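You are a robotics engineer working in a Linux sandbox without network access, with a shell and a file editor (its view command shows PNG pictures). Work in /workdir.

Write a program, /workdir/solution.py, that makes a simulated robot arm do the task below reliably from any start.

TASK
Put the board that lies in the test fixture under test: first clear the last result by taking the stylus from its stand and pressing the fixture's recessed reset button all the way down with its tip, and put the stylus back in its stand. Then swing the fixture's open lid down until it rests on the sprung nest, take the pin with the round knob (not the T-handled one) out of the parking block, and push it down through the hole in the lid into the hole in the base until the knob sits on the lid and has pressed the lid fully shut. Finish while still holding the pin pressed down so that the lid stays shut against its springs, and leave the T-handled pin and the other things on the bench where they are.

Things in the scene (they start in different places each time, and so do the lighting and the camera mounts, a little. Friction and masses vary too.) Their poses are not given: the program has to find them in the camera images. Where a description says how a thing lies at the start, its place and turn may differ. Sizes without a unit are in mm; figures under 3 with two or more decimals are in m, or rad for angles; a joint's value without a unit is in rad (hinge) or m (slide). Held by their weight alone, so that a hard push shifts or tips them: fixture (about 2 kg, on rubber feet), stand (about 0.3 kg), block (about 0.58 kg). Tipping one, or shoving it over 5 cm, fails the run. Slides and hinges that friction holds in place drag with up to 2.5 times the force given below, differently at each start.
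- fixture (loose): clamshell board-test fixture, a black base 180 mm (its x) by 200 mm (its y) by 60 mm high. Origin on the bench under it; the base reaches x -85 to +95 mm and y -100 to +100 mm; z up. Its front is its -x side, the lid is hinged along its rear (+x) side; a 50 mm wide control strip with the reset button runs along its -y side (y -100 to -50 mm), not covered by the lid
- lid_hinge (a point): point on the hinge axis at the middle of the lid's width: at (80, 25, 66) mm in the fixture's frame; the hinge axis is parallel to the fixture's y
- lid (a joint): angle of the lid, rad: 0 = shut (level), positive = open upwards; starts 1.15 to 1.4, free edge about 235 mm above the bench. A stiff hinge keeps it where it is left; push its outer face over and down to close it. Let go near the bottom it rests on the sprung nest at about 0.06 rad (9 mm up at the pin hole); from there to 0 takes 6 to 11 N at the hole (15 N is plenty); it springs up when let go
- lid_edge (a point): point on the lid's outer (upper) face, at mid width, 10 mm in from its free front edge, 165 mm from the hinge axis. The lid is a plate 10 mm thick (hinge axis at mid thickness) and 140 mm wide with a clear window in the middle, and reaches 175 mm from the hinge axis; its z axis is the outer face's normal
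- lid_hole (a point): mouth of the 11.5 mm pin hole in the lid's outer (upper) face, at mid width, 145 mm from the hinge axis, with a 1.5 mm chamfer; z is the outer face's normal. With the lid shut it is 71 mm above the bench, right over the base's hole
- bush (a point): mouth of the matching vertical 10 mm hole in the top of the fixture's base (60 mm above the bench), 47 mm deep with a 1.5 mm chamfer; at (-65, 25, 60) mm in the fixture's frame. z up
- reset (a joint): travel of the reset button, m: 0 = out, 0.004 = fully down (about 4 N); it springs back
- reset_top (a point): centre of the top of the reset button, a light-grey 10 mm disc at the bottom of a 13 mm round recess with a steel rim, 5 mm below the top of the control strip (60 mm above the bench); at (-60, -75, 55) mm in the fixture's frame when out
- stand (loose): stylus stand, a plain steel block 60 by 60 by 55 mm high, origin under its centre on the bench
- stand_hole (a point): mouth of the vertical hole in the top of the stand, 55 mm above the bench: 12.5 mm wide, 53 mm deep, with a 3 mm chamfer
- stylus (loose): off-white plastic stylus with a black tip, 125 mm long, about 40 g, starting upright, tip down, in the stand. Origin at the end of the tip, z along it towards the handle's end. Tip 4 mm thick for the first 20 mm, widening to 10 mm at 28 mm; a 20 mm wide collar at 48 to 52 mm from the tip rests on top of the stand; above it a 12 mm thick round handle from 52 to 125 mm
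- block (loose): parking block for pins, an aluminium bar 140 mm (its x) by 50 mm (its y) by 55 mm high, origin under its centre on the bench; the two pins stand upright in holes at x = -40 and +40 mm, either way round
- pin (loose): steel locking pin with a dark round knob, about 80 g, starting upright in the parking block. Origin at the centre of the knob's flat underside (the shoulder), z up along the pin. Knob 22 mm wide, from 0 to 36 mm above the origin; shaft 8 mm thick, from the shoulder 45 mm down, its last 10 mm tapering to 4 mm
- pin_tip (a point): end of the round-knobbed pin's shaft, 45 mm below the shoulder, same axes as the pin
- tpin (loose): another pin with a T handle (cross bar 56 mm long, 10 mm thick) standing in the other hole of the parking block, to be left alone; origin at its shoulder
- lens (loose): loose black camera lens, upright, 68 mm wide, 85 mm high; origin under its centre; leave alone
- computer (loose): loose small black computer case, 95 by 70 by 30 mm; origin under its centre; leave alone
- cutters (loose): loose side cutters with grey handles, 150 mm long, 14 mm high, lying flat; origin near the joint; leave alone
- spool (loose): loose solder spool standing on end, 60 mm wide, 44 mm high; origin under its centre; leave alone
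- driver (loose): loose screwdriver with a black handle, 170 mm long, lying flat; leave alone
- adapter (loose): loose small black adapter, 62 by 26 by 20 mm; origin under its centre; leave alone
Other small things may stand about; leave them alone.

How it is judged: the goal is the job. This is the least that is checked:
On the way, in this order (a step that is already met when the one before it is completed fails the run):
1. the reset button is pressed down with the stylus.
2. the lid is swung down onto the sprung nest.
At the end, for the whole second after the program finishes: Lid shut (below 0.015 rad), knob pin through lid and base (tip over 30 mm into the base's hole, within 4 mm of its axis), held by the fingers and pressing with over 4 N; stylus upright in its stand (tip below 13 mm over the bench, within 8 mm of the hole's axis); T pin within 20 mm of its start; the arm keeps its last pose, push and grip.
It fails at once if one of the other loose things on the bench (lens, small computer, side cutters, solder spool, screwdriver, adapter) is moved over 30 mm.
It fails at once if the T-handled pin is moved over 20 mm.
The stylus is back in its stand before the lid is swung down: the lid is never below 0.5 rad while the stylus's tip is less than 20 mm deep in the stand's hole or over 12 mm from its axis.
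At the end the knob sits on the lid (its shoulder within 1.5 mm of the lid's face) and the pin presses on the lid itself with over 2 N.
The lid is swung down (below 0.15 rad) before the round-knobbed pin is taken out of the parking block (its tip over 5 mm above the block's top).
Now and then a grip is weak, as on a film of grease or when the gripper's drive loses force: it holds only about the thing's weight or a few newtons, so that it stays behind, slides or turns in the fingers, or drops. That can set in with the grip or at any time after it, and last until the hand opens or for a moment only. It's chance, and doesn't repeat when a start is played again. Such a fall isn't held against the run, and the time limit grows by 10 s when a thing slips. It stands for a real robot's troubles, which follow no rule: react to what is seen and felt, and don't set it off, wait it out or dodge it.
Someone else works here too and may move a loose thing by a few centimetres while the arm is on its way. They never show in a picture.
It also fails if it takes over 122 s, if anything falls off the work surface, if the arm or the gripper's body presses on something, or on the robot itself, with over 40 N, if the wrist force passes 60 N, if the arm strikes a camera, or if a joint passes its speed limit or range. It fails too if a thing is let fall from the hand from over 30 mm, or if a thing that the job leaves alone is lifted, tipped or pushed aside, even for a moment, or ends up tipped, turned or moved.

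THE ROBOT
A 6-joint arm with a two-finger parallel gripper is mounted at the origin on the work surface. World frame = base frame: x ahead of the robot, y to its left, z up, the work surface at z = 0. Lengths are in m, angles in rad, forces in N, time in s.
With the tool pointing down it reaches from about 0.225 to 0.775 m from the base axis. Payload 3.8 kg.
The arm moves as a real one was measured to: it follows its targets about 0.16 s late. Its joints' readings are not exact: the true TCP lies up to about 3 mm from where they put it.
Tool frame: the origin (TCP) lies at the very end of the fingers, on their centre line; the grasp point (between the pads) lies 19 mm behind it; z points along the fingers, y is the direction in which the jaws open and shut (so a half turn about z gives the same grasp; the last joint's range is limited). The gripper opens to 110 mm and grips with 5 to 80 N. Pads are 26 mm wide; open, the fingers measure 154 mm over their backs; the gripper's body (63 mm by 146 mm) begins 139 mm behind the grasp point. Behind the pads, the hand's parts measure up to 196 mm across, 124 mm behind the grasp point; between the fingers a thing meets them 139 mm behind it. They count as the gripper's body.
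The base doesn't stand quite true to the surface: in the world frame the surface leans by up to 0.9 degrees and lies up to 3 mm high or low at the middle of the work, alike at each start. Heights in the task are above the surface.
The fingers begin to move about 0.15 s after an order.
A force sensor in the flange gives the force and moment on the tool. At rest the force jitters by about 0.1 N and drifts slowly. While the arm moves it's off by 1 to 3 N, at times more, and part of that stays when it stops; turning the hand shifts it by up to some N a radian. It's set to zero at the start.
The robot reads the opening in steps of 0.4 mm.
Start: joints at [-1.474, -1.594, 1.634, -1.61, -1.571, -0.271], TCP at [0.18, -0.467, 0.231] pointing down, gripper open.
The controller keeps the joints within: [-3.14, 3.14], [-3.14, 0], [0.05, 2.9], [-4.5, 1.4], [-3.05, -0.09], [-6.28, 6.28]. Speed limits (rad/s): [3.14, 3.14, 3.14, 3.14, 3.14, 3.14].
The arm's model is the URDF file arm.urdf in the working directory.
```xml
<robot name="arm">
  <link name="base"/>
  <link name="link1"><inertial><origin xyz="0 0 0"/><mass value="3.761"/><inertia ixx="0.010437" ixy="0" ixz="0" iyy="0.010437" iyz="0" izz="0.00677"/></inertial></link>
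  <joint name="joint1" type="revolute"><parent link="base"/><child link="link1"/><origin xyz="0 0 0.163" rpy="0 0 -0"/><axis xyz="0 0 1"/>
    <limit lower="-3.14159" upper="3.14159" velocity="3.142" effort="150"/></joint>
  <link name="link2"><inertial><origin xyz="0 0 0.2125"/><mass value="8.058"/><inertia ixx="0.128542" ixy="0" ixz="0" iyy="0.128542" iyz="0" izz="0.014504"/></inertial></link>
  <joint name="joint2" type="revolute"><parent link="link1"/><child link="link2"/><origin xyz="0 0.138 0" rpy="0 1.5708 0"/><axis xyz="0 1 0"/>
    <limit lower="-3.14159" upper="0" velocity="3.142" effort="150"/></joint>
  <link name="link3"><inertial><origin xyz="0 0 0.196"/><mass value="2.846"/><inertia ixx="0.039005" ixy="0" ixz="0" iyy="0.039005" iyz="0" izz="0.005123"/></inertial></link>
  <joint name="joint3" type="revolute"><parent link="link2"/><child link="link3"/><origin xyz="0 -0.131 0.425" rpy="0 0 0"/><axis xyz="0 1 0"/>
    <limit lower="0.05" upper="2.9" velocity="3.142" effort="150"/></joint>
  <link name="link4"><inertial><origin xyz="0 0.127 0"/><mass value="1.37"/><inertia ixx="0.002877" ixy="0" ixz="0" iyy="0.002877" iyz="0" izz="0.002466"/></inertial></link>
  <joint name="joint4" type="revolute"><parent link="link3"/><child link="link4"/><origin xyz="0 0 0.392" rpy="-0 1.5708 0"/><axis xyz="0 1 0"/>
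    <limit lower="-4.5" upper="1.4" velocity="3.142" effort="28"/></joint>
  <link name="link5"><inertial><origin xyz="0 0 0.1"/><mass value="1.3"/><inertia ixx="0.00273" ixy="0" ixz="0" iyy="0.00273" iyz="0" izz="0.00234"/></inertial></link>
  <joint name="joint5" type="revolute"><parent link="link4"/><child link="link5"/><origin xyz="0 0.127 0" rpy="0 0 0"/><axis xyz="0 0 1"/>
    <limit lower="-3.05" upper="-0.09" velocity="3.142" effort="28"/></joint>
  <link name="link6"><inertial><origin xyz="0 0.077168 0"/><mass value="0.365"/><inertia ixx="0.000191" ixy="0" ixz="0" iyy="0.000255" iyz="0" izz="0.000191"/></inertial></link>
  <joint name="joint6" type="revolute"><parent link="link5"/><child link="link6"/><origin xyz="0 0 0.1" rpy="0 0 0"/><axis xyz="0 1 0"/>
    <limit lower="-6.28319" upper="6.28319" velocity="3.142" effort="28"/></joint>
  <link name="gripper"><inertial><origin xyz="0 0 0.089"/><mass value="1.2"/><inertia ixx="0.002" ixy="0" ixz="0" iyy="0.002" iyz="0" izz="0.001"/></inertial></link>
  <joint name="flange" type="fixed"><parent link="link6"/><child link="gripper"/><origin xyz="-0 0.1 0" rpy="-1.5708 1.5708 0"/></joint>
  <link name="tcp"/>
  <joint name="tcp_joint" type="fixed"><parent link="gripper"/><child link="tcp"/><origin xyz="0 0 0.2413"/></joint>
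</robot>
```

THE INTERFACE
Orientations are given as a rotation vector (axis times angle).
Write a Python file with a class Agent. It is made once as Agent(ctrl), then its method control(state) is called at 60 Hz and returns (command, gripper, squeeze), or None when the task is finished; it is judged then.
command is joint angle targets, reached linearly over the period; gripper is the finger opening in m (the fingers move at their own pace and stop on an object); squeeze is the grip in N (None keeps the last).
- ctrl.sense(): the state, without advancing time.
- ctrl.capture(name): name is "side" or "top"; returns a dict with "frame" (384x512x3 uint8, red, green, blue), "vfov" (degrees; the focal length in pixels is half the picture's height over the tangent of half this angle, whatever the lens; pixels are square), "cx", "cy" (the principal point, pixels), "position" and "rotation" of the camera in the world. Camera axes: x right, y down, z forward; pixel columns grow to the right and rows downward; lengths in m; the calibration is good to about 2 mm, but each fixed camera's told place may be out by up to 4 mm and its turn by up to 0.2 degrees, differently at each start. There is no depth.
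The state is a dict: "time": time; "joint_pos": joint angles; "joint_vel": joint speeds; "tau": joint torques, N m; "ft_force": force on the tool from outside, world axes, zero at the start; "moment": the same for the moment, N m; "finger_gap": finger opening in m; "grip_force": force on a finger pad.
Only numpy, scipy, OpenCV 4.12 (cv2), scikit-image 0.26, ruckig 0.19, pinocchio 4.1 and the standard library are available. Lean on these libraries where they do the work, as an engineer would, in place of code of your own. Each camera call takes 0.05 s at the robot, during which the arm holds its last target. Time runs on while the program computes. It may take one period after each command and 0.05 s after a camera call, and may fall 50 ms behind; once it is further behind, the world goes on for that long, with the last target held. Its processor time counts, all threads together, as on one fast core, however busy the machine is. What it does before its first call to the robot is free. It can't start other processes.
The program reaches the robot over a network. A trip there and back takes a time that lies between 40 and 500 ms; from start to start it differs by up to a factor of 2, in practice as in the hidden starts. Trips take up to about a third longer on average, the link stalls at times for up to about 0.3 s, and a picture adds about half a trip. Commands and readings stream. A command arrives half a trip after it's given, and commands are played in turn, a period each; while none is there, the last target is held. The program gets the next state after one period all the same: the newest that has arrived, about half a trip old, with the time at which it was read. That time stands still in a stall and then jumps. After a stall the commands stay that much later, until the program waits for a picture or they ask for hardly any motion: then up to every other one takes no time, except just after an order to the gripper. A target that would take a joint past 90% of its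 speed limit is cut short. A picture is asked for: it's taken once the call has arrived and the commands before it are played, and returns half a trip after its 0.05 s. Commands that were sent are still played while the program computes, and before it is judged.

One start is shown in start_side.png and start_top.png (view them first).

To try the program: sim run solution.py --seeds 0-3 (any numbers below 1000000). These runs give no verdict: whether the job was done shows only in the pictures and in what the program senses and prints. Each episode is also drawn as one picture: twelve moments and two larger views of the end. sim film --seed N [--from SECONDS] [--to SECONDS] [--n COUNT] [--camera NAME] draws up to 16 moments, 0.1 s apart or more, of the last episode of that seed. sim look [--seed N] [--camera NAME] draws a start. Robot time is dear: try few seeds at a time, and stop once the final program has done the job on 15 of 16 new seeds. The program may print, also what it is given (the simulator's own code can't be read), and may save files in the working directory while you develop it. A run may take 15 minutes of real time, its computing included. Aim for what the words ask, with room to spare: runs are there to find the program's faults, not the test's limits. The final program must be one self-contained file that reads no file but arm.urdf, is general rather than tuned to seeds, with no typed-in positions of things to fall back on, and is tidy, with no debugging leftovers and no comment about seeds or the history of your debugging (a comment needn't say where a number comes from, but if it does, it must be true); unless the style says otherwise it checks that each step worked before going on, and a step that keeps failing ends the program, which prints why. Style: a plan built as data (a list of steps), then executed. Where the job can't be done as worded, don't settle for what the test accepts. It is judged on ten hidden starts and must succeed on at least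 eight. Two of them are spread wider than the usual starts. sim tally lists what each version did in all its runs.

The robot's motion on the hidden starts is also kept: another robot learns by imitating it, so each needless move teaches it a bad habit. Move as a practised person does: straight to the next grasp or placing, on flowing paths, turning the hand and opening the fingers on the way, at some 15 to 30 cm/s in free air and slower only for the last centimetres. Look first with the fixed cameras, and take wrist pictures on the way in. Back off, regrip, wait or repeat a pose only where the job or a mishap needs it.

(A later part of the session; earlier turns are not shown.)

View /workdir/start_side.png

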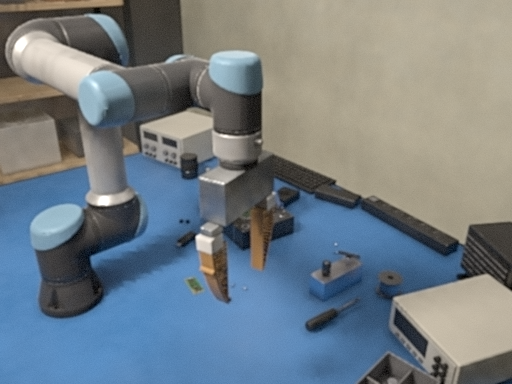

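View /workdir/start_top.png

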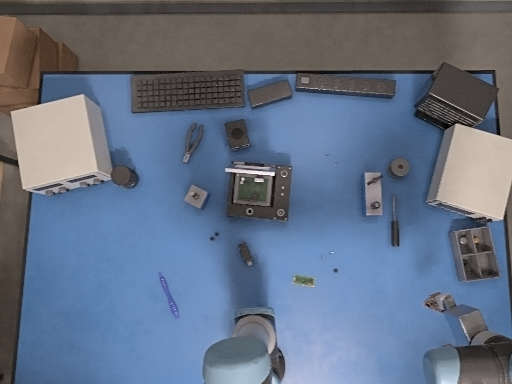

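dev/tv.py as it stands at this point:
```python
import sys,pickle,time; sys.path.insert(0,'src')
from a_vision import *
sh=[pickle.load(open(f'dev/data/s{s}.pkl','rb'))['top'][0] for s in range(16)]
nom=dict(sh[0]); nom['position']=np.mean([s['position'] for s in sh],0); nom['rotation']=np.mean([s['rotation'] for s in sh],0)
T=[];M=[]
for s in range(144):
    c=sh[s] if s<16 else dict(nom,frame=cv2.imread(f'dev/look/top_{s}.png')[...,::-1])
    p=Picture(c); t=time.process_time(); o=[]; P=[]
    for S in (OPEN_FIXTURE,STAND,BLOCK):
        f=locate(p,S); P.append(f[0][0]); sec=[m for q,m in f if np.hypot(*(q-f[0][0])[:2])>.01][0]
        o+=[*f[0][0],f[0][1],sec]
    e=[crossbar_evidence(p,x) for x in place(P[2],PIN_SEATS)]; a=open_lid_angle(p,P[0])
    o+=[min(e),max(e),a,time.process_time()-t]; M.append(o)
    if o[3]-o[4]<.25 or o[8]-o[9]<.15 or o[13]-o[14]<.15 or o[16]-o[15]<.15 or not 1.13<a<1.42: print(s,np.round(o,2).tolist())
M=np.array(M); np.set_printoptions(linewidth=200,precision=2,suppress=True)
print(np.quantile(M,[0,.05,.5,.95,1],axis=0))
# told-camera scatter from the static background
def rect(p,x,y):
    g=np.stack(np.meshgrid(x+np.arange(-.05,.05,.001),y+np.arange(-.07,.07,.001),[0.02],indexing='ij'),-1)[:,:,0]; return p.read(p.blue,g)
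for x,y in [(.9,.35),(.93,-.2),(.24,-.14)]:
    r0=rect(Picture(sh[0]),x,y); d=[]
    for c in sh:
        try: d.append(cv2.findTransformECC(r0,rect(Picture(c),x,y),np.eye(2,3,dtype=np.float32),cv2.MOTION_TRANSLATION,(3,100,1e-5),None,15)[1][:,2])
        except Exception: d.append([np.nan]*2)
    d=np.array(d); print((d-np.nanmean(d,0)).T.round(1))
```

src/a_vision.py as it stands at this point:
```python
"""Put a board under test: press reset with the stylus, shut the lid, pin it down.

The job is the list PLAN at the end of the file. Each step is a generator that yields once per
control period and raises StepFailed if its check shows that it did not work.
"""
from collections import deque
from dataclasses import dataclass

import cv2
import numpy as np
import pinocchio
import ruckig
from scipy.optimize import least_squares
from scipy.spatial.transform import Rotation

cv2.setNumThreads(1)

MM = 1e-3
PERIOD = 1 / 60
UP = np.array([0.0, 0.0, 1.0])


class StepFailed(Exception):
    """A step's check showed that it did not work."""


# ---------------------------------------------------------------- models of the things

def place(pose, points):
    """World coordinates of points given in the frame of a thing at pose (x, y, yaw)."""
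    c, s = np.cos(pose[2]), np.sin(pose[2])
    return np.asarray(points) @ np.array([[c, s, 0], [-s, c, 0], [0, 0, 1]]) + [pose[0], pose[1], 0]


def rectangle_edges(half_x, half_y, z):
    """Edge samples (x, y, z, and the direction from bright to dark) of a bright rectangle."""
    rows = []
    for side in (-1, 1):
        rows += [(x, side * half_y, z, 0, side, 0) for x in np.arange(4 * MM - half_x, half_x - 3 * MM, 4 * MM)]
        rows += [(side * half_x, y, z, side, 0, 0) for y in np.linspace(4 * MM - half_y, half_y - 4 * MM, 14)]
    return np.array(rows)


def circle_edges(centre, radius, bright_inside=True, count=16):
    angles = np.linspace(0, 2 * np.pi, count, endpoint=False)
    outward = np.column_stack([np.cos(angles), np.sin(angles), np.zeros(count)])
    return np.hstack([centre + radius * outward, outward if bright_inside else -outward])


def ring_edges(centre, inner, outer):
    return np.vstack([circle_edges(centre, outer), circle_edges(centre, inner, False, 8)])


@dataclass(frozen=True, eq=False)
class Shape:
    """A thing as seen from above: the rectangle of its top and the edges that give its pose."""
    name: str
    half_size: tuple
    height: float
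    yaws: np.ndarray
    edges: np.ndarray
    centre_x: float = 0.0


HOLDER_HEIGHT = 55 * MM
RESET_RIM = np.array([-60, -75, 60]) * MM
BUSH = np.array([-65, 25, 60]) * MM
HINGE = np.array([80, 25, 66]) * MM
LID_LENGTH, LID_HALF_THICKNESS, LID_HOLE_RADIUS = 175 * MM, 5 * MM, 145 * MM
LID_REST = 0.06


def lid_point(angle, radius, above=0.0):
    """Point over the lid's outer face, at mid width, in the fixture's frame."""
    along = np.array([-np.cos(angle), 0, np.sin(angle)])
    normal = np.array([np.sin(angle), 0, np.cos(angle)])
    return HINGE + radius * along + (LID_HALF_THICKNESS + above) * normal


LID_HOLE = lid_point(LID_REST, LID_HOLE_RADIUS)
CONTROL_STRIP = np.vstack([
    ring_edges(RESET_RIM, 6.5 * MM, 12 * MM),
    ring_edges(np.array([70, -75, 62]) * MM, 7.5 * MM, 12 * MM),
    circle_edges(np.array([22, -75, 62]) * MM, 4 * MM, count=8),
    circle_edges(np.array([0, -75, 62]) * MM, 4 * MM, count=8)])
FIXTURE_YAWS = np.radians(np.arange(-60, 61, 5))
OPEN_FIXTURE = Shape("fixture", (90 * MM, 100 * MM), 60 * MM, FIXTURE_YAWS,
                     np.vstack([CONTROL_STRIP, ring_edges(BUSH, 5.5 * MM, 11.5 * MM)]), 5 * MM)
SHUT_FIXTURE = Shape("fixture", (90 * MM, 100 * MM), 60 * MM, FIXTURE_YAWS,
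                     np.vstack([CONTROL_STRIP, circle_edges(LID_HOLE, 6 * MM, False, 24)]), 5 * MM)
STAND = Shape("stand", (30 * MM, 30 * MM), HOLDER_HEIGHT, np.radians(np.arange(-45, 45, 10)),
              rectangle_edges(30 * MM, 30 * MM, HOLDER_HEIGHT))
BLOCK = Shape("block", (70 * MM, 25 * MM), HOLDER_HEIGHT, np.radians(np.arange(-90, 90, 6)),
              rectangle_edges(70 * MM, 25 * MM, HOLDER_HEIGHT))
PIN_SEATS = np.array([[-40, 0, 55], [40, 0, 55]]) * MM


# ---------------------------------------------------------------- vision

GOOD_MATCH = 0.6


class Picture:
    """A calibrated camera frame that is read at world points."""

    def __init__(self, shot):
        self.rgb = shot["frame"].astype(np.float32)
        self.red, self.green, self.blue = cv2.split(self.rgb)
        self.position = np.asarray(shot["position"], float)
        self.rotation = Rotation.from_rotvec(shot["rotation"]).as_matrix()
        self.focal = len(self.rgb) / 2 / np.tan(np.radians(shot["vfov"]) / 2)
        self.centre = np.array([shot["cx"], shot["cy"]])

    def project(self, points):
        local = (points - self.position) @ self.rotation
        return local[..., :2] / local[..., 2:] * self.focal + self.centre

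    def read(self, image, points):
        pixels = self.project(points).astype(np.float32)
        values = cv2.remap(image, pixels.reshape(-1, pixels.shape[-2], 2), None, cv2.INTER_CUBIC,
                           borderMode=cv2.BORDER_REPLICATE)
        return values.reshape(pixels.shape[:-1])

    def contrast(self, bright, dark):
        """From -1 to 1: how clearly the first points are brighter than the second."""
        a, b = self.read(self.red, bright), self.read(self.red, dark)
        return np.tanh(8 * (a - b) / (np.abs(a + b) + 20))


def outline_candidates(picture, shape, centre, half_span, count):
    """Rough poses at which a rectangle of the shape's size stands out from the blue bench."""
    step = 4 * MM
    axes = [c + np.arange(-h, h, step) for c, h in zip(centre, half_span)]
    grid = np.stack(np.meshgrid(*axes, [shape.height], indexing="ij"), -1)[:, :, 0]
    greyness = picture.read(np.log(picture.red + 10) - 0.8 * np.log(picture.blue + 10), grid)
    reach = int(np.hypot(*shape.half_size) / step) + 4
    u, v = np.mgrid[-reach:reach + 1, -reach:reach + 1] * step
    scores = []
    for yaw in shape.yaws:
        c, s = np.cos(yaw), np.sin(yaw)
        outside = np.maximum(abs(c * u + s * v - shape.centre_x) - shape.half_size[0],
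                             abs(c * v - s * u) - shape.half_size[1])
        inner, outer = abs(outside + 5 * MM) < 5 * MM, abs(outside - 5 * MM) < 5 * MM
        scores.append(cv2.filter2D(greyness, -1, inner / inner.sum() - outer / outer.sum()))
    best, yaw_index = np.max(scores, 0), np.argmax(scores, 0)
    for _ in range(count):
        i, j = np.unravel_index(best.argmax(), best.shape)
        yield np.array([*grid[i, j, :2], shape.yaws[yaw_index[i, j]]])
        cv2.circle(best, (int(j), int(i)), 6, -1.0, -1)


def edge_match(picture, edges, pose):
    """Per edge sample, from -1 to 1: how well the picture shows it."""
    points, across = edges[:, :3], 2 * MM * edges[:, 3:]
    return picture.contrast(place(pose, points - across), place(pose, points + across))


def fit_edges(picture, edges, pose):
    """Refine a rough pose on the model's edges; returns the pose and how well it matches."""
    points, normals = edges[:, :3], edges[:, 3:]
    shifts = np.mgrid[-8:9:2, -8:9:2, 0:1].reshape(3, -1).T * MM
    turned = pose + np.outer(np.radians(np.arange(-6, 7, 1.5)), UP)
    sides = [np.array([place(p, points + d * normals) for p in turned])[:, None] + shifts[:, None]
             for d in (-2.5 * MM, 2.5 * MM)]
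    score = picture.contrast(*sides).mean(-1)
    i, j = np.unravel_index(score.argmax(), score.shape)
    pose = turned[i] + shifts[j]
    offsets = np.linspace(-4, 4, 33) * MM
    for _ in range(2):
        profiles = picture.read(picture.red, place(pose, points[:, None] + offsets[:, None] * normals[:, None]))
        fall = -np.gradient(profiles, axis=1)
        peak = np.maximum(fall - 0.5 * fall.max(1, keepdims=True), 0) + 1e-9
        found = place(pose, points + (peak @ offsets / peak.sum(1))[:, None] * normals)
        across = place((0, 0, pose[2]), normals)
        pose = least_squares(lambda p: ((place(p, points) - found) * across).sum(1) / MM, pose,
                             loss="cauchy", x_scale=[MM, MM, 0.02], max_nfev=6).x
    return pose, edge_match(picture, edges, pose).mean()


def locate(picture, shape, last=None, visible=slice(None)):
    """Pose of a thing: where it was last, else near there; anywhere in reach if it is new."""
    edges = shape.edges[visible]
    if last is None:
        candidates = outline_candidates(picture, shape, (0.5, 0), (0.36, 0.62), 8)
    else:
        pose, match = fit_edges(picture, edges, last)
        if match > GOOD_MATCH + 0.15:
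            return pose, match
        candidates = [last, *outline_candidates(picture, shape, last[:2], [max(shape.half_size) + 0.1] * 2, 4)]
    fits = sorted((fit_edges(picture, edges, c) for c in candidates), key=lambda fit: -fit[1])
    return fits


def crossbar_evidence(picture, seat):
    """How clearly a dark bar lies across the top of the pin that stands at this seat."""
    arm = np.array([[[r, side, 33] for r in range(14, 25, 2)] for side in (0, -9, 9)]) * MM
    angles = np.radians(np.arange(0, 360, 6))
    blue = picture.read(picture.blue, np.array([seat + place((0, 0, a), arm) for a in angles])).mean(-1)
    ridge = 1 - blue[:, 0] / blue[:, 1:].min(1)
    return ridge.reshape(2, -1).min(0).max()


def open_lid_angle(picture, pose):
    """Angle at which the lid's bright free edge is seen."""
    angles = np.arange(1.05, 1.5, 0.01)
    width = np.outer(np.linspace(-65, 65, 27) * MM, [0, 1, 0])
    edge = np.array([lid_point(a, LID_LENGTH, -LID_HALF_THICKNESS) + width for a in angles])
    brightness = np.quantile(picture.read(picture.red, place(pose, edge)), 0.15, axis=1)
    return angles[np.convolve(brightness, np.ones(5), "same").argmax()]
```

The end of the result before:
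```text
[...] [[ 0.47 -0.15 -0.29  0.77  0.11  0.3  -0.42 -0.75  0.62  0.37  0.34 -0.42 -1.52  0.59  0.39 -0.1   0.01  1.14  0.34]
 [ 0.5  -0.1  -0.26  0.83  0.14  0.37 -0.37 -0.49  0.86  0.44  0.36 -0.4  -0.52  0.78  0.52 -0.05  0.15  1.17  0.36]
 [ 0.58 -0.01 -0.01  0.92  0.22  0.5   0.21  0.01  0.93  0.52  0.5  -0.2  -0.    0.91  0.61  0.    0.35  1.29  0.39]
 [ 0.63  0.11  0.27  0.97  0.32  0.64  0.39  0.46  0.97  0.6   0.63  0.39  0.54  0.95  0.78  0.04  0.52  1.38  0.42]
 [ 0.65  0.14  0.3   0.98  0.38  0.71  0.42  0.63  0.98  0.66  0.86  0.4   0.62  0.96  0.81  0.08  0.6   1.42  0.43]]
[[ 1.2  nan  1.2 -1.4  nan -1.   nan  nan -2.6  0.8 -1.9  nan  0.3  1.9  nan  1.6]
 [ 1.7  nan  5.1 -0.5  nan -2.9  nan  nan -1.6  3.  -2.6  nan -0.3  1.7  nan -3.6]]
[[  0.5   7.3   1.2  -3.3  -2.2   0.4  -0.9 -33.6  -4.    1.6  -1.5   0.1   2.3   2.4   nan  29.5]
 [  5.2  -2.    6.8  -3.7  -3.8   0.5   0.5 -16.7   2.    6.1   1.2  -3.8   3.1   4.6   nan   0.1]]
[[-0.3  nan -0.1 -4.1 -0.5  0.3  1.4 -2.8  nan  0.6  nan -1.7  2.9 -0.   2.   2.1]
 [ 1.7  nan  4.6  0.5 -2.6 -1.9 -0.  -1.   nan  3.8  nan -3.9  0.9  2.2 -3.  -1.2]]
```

```bash
cd /workdir; python3 - <<'E'
import cv2,numpy as np
L=[(24,.34),(27,-.33),(78,.4),(96,.3),(98,-.42),(105,.39),(115,.35),(121,.4),(125,.4),(87,.25),(114,-.32),(64,.38)]
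o=[]
for s,y in L:
    u=int(255-y*310); a=cv2.imread(f'dev/look/top_{s}.png')[160:260,u-50:u+50]
    a=cv2.resize(a,None,fx=4.5,fy=4.5,interpolation=cv2.INTER_CUBIC); cv2.putText(a,str(s),(5,25),0,.8,(0,255,255),2); o.append(a)
cv2.imwrite('dev/z.png',np.vstack([np.hstack(o[i*4:i*4+4]) for i in range(3)]))
E
```

View /workdir/dev/z.png

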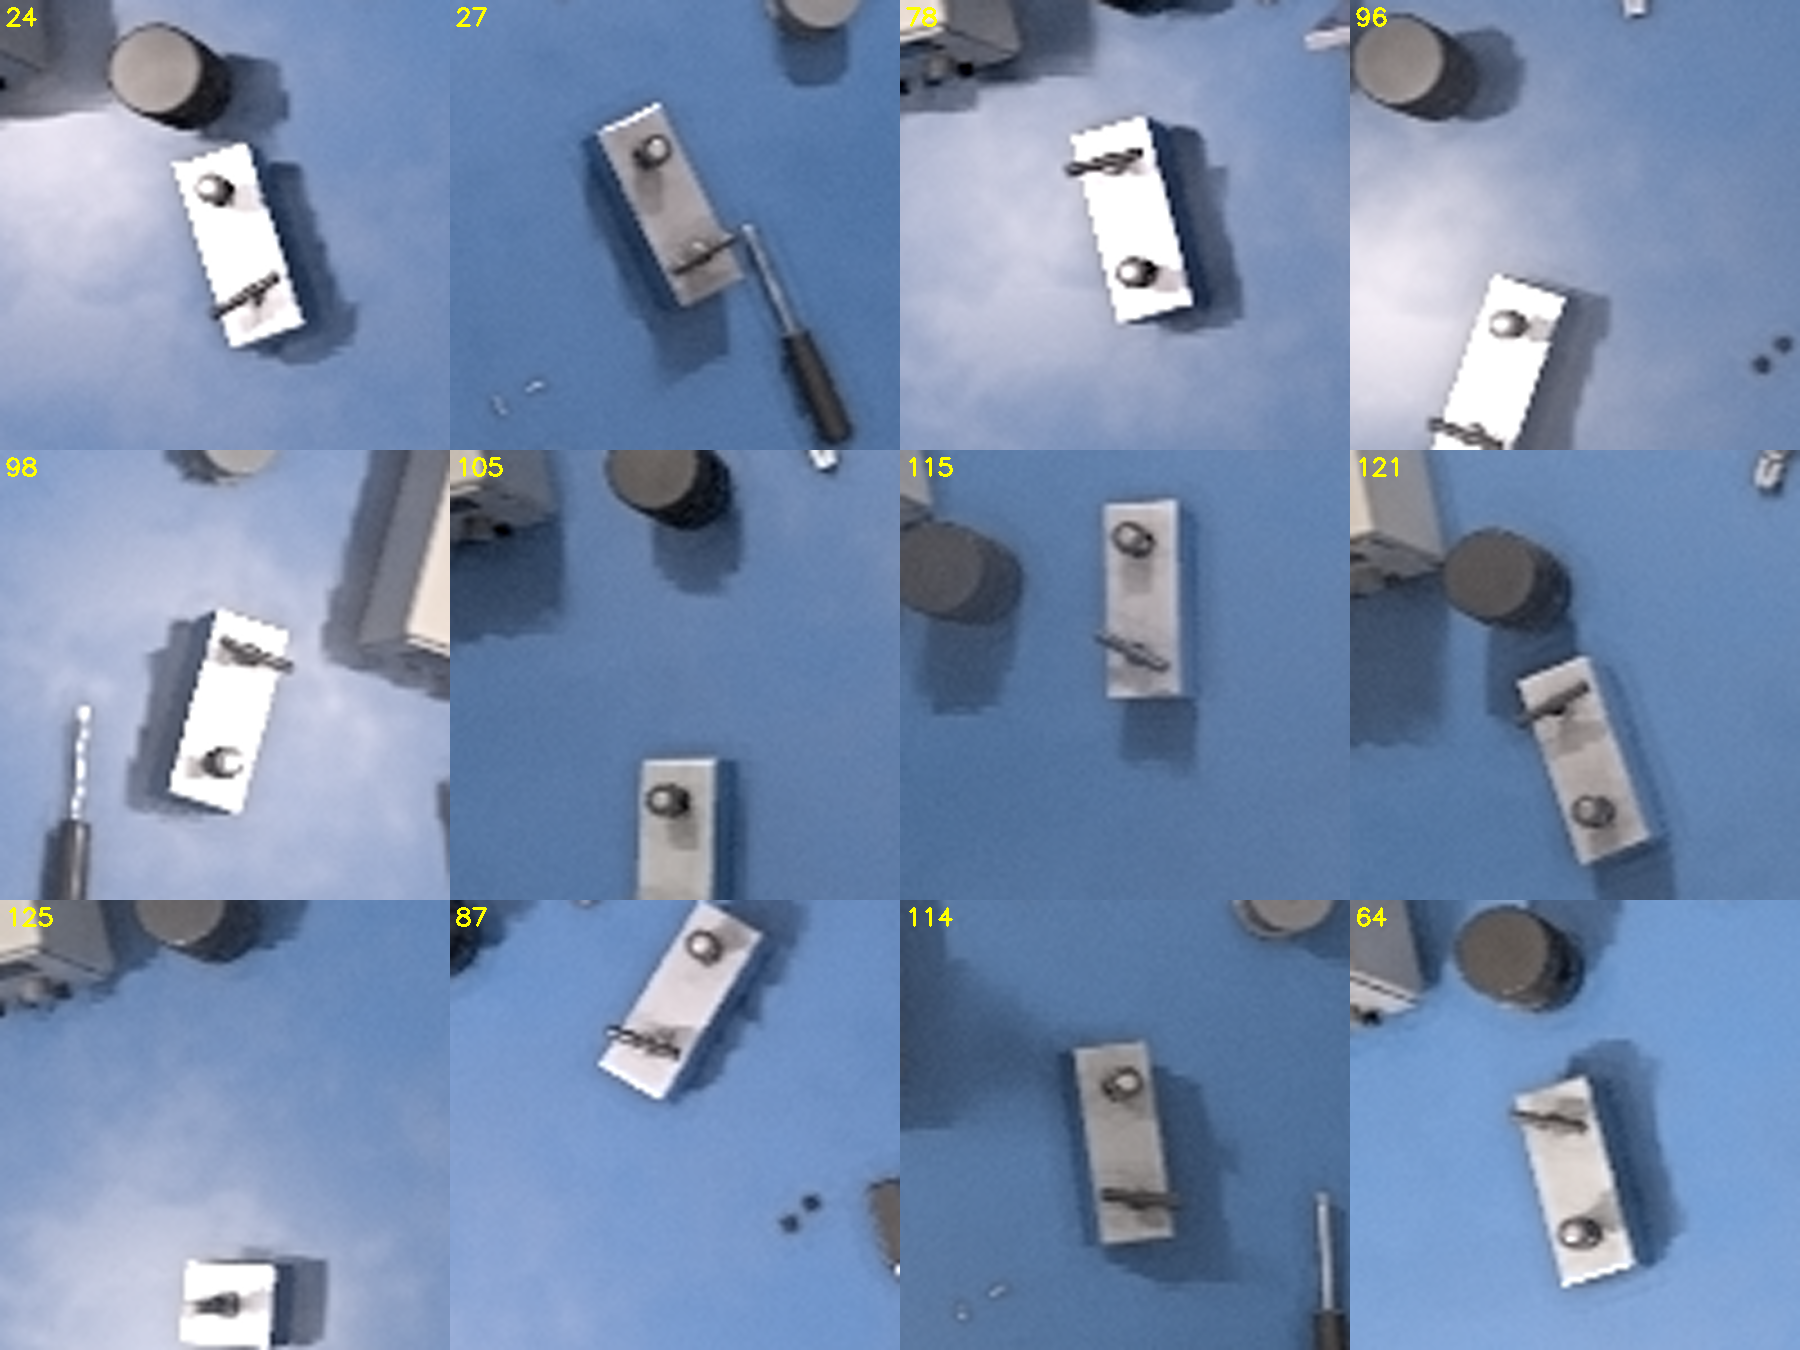

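```bash
cd /workdir; python3 - <<'E'
s=open('src/a_vision.py').read()
s=s.replace('''        self.position = np.asarray''','''        self.shine = self.red + 4 * np.maximum(self.red - 230, 0)  # undoes the clipping of highlights
        self.position = np.asarray''')
s=s.replace("self.read(self.red, bright), self.read(self.red, dark)","self.read(self.shine, bright), self.read(self.shine, dark)")
s=s.replace("np.log(picture.red + 10)","np.log(picture.shine + 10)")
s=s.replace("(0.5, 0), (0.36, 0.62)","(0.48, 0), (0.34, 0.62)")
s=s.replace("2 * MM * edges[:, 3:]","2.5 * MM * edges[:, 3:]")
s=s.replace("def crossbar_evidence(picture, seat):","def crossbar_evidence(picture, seat, H=43):").replace("[r, side, 33]","[r, side, H]")
open('src/a_vision.py','w').write(s)
s=open('dev/tv.py').read()
s=s[:s.index('# told')]
s=s.replace("    o+=[min(e)","    T.append([np.ptp([crossbar_evidence(p,x,H) for x in place(P[2],PIN_SEATS)]) for H in range(30,66,4)])\n    o+=[min(e)").replace("o[13]-o[14]<.15","o[13]<.8")
s+="print(np.quantile(T,[0,.05,.5],axis=0))\n"
open('dev/tv.py','w').write(s)
E
python3 dev/tv.py
```

```text
3 [0.64, 0.0, 0.04, 0.94, 0.24, 0.61, -0.28, 0.4, 0.94, 0.49, 0.49, 0.3, 0.1, 0.93, 0.58, -0.03, 0.12, 1.18, 0.34]
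7 [0.6, -0.05, -0.15, 0.93, 0.19, 0.5, 0.31, 0.39, 0.95, 0.43, 0.59, -0.3, -0.1, 0.93, 0.61, 0.0, 0.03, 1.23, 0.35]
10 [0.53, -0.03, -0.2, 0.89, 0.36, 0.46, -0.29, -0.16, 0.98, 0.48, 0.59, 0.3, -0.03, 0.9, 0.55, 0.02, 0.14, 1.28, 0.33]
15 [0.5, 0.0, -0.26, 0.95, 0.21, 0.5, -0.24, 0.16, 0.99, 0.61, 0.45, 0.37, 0.25, 0.94, 0.58, 0.01, 0.05, 1.3, 0.33]
18 [0.6, 0.03, -0.25, 0.95, 0.22, 0.53, 0.36, 0.19, 0.97, 0.48, 0.7, -0.2, 0.54, 0.97, 0.64, 0.03, 0.09, 1.37, 0.36]
19 [0.54, -0.06, -0.24, 0.89, 0.22, 0.65, 0.23, -0.49, 0.98, 0.58, 0.47, -0.35, -0.36, 0.99, 0.68, -0.05, -0.03, 1.23, 0.36]
21 [0.5, -0.05, -0.21, 0.96, 0.15, 0.62, -0.22, 0.61, 0.96, 0.42, 0.49, 0.37, 0.54, 0.91, 0.57, -0.07, -0.04, 1.33, 0.36]
22 [0.56, -0.01, 0.1, 0.95, 0.28, 0.53, 0.29, -0.47, 0.98, 0.58, 0.58, -0.3, -0.02, 0.9, 0.63, 0.02, 0.06, 1.29, 0.38]
23 [0.65, 0.01, -0.23, 0.91, 0.28, 0.53, 0.23, 0.05, 0.97, 0.49, 0.47, -0.37, -0.52, 0.97, 0.6, -0.05, -0.0, 1.31, 0.38]
27 [0.55, 0.01, -0.11, 0.93, 0.27, 0.42, 0.29, -0.07, 0.95, 0.6, 0.5, -0.33, 0.43, 0.94, 0.66, 0.03, 0.06, 1.38, 0.36]
29 [0.52, -0.11, -0.1, 0.98, 0.28, 0.53, -0.34, -0.53, 0.96, 0.55, 0.58, 0.29, 0.33, 0.89, 0.57, -0.08, 0.0, 1.18, 0.38]
32 [0.61, 0.11, -0.07, 0.97, 0.26, 0.55, -0.19, 0.45, 0.97, 0.63, 0.43, 0.37, 0.18, 0.85, 0.52, -0.01, 0.01, 1.32, 0.36]
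42 [0.56, -0.05, 0.09, 0.92, 0.29, 0.45, 0.34, -0.21, 0.93, 0.5, 0.6, -0.23, 0.28, 0.95, 0.61, -0.04, 0.02, 1.18, 0.38]
46 [0.56, -0.07, 0.08, 0.87, 0.25, 0.44, -0.35, -0.14, 0.91, 0.62, 0.59, 0.25, 0.09, 0.94, 0.6, 0.0, 0.04, 1.36, 0.37]
49 [0.52, -0.02, 0.09, 0.98, 0.25, 0.6, -0.21, 0.2, 0.95, 0.56, 0.5, 0.39, 0.08, 0.95, 0.64, -0.02, 0.04, 1.33, 0.35]
50 [0.56, 0.13, 0.27, 0.96, 0.28, 0.6, 0.35, -0.18, 0.95, 0.63, 0.59, -0.32, -0.23, 0.93, 0.61, -0.1, -0.0, 1.21, 0.36]
51 [0.62, -0.11, -0.17, 0.9, 0.24, 0.47, -0.32, -0.06, 0.95, 0.55, 0.49, 0.28, -0.28, 0.92, 0.66, 0.0, 0.03, 1.34, 0.36]
52 [0.55, 0.05, -0.27, 0.98, 0.13, 0.61, -0.25, -0.09, 0.96, 0.6, 0.49, 0.37, -0.14, 0.92, 0.61, 0.07, 0.2, 1.29, 0.39]
63 [0.56, -0.0, 0.02, 0.94, 0.19, 0.64, 0.22, -0.22, 0.89, 0.59, 0.49, -0.38, -0.37, 0.94, 0.58, 0.01, 0.01, 1.2, 0.35]
64 [0.62, 0.08, -0.08, 0.94, 0.32, 0.54, -0.19, -0.19, 0.96, 0.5, 0.45, 0.38, 0.3, 0.84, 0.58, 0.01, 0.12, 1.38, 0.34]
67 [0.51, -0.1, -0.12, 0.92, 0.16, 0.5, 0.23, -0.48, 0.98, 0.6, 0.41, -0.37, 0.18, 0.96, 0.67, 0.03, 0.14, 1.31, 0.35]
68 [0.52, 0.02, 0.1, 0.97, 0.21, 0.61, -0.27, 0.33, 0.96, 0.5, 0.42, 0.31, 0.58, 0.95, 0.6, -0.01, 0.21, 1.42, 0.33]
73 [0.62, -0.02, 0.27, 0.95, 0.25, 0.56, -0.28, 0.36, 0.99, 0.52, 0.6, 0.28, -0.01, 0.95, 0.77, 0.01, 0.05, 1.21, 0.35]
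78 [0.59, 0.14, 0.2, 0.95, 0.32, 0.56, -0.24, 0.19, 0.94, 0.69, 0.49, 0.4, 0.29, 0.82, 0.53, 0.0, 0.15, 1.23, 0.39]
82 [0.59, 0.05, 0.25, 0.98, 0.22, 0.53, 0.3, 0.48, 0.99, 0.62, 0.62, -0.32, 0.31, 0.94, 0.64, -0.14, -0.02, 1.23, 0.33]
86 [0.56, -0.03, -0.07, 0.95, 0.21, 0.37, 0.28, 0.09, 0.96, 0.51, 0.52, -0.26, 0.06, 0.94, 0.62, 0.01, 0.12, 1.25, 0.37]
87 [0.57, -0.06, -0.0, 0.98, 0.21, 0.47, -0.36, 0.06, 0.98, 0.61, 0.58, 0.25, -0.52, 0.93, 0.57, 0.02, 0.12, 1.24, 0.36]
88 [0.58, -0.01, 0.11, 0.94, 0.23, 0.46, -0.22, -0.18, 0.96, 0.51, 0.39, 0.39, 0.21, 0.92, 0.59, 0.04, 0.08, 1.31, 0.36]
89 [0.53, -0.01, -0.29, 0.95, 0.26, 0.3, 0.34, 0.01, 0.94, 0.66, 0.51, -0.22, 0.54, 0.94, 0.67, 0.02, 0.16, 1.29, 0.35]
94 [0.59, -0.06, -0.28, 0.92, 0.19, 0.48, -0.29, -0.14, 0.98, 0.66, 0.51, 0.32, 0.35, 0.89, 0.66, -0.01, 0.12, 1.23, 0.35]
96 [0.59, -0.05, -0.01, 0.91, 0.22, 0.42, -0.29, 0.4, 0.97, 0.53, 0.38, 0.36, -0.3, 0.77, 0.5, 0.02, 0.22, 1.29, 0.36]
98 [0.64, -0.01, -0.14, 0.92, 0.22, 0.53, 0.17, -0.32, 0.98, 0.56, 0.47, -0.42, -0.28, 0.9, 0.67, -0.03, 0.0, 1.19, 0.34]
99 [0.48, -0.08, 0.25, 0.89, 0.13, 0.55, 0.38, 0.09, 0.91, 0.49, 0.62, -0.26, -0.04, 0.96, 0.69, -0.0, 0.13, 1.29, 0.33]
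101 [0.63, -0.09, 0.04, 0.92, 0.34, 0.49, 0.2, 0.12, 0.96, 0.59, 0.35, -0.4, -0.38, 0.74, 0.47, 0.03, 0.43, 1.22, 0.33]
103 [0.55, -0.01, 0.22, 0.94, 0.24, 0.7, 0.22, 0.02, 0.92, 0.56, 0.55, -0.38, -0.26, 0.96, 0.6, -0.01, -0.01, 1.35, 0.37]
107 [0.5, 0.02, 0.14, 0.87, 0.29, 0.56, -0.19, -0.23, 0.99, 0.59, 0.56, 0.4, -0.26, 0.94, 0.6, 0.01, 0.02, 1.26, 0.39]
110 [0.55, -0.01, 0.01, 0.97, 0.22, 0.51, -0.29, -0.4, 1.0, 0.62, 0.46, 0.34, -0.33, 0.96, 0.75, 0.04, 0.13, 1.22, 0.4]
114 [0.6, -0.05, 0.1, 0.96, 0.23, 0.38, 0.27, 0.46, 0.98, 0.51, 0.48, -0.32, 0.11, 0.94, 0.66, -0.02, 0.01, 1.29, 0.37]
115 [0.56, 0.01, 0.2, 0.95, 0.14, 0.57, -0.24, -0.19, 0.95, 0.55, 0.54, 0.35, 0.06, 0.87, 0.52, -0.0, 0.09, 1.16, 0.33]
117 [0.59, -0.07, -0.07, 0.97, 0.22, 0.51, 0.23, -0.41, 0.96, 0.54, 0.43, -0.38, -0.48, 0.92, 0.64, -0.03, 0.05, 1.29, 0.34]
121 [0.56, -0.03, 0.06, 0.92, 0.2, 0.52, -0.22, -0.26, 0.91, 0.6, 0.43, 0.4, 0.38, 0.93, 0.55, 0.07, 0.13, 1.32, 0.36]
128 [0.62, 0.01, -0.05, 0.92, 0.27, 0.67, -0.21, 0.16, 0.97, 0.58, 0.56, 0.37, 0.43, 0.92, 0.61, -0.09, -0.02, 1.14, 0.37]
130 [0.6, -0.05, -0.06, 0.83, 0.29, 0.5, 0.24, 0.15, 0.98, 0.61, 0.5, -0.38, 0.09, 0.89, 0.57, 0.02, 0.12, 1.35, 0.38]
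139 [0.6, 0.0, -0.26, 0.9, 0.25, 0.45, -0.35, 0.28, 0.92, 0.47, 0.55, 0.19, -0.38, 0.95, 0.57, -0.03, -0.01, 1.38, 0.41]
140 [0.52, 0.07, -0.15, 0.98, 0.12, 0.62, 0.25, -0.27, 0.92, 0.58, 0.63, -0.34, -0.3, 0.95, 0.58, -0.02, 0.03, 1.31, 0.4]
143 [0.62, 0.11, 0.11, 0.95, 0.23, 0.71, -0.2, 0.2, 0.96, 0.57, 0.48, 0.37, 0.12, 0.92, 0.65, 0.02, 0.09, 1.32, 0.4]
[[ 0.47 -0.15 -0.29  0.78  0.12  0.3  -0.42 -0.75  0.85  0.42  0.34 -0.42 -0.65  0.74  0.47 -0.18 -0.04  1.14  0.32]
 [ 0.5  -0.1  -0.26  0.86  0.15  0.37 -0.37 -0.49  0.91  0.47  0.36 -0.4  -0.51  0.85  0.55 -0.09 -0.    1.17  0.33]
 [ 0.58 -0.01 -0.01  0.93  0.23  0.5   0.21  0.01  0.96  0.57  0.5  -0.2  -0.    0.94  0.61 -0.    0.2   1.29  0.36]
 [ 0.63  0.11  0.27  0.98  0.33  0.64  0.39  0.46  0.99  0.65  0.62  0.39  0.54  0.97  0.68  0.03  0.42  1.38  0.4 ]
 [ 0.65  0.14  0.3   0.98  0.39  0.71  0.42  0.63  1.    0.69  0.7   0.4   0.62  0.99  0.77  0.07  0.5   1.42  0.41]]
[[0.04 0.01 0.01 0.01 0.   0.   0.   0.   0.  ]
 [0.14 0.13 0.1  0.03 0.01 0.01 0.01 0.01 0.01]
 [0.36 0.33 0.28 0.22 0.16 0.11 0.09 0.07 0.06]]
```

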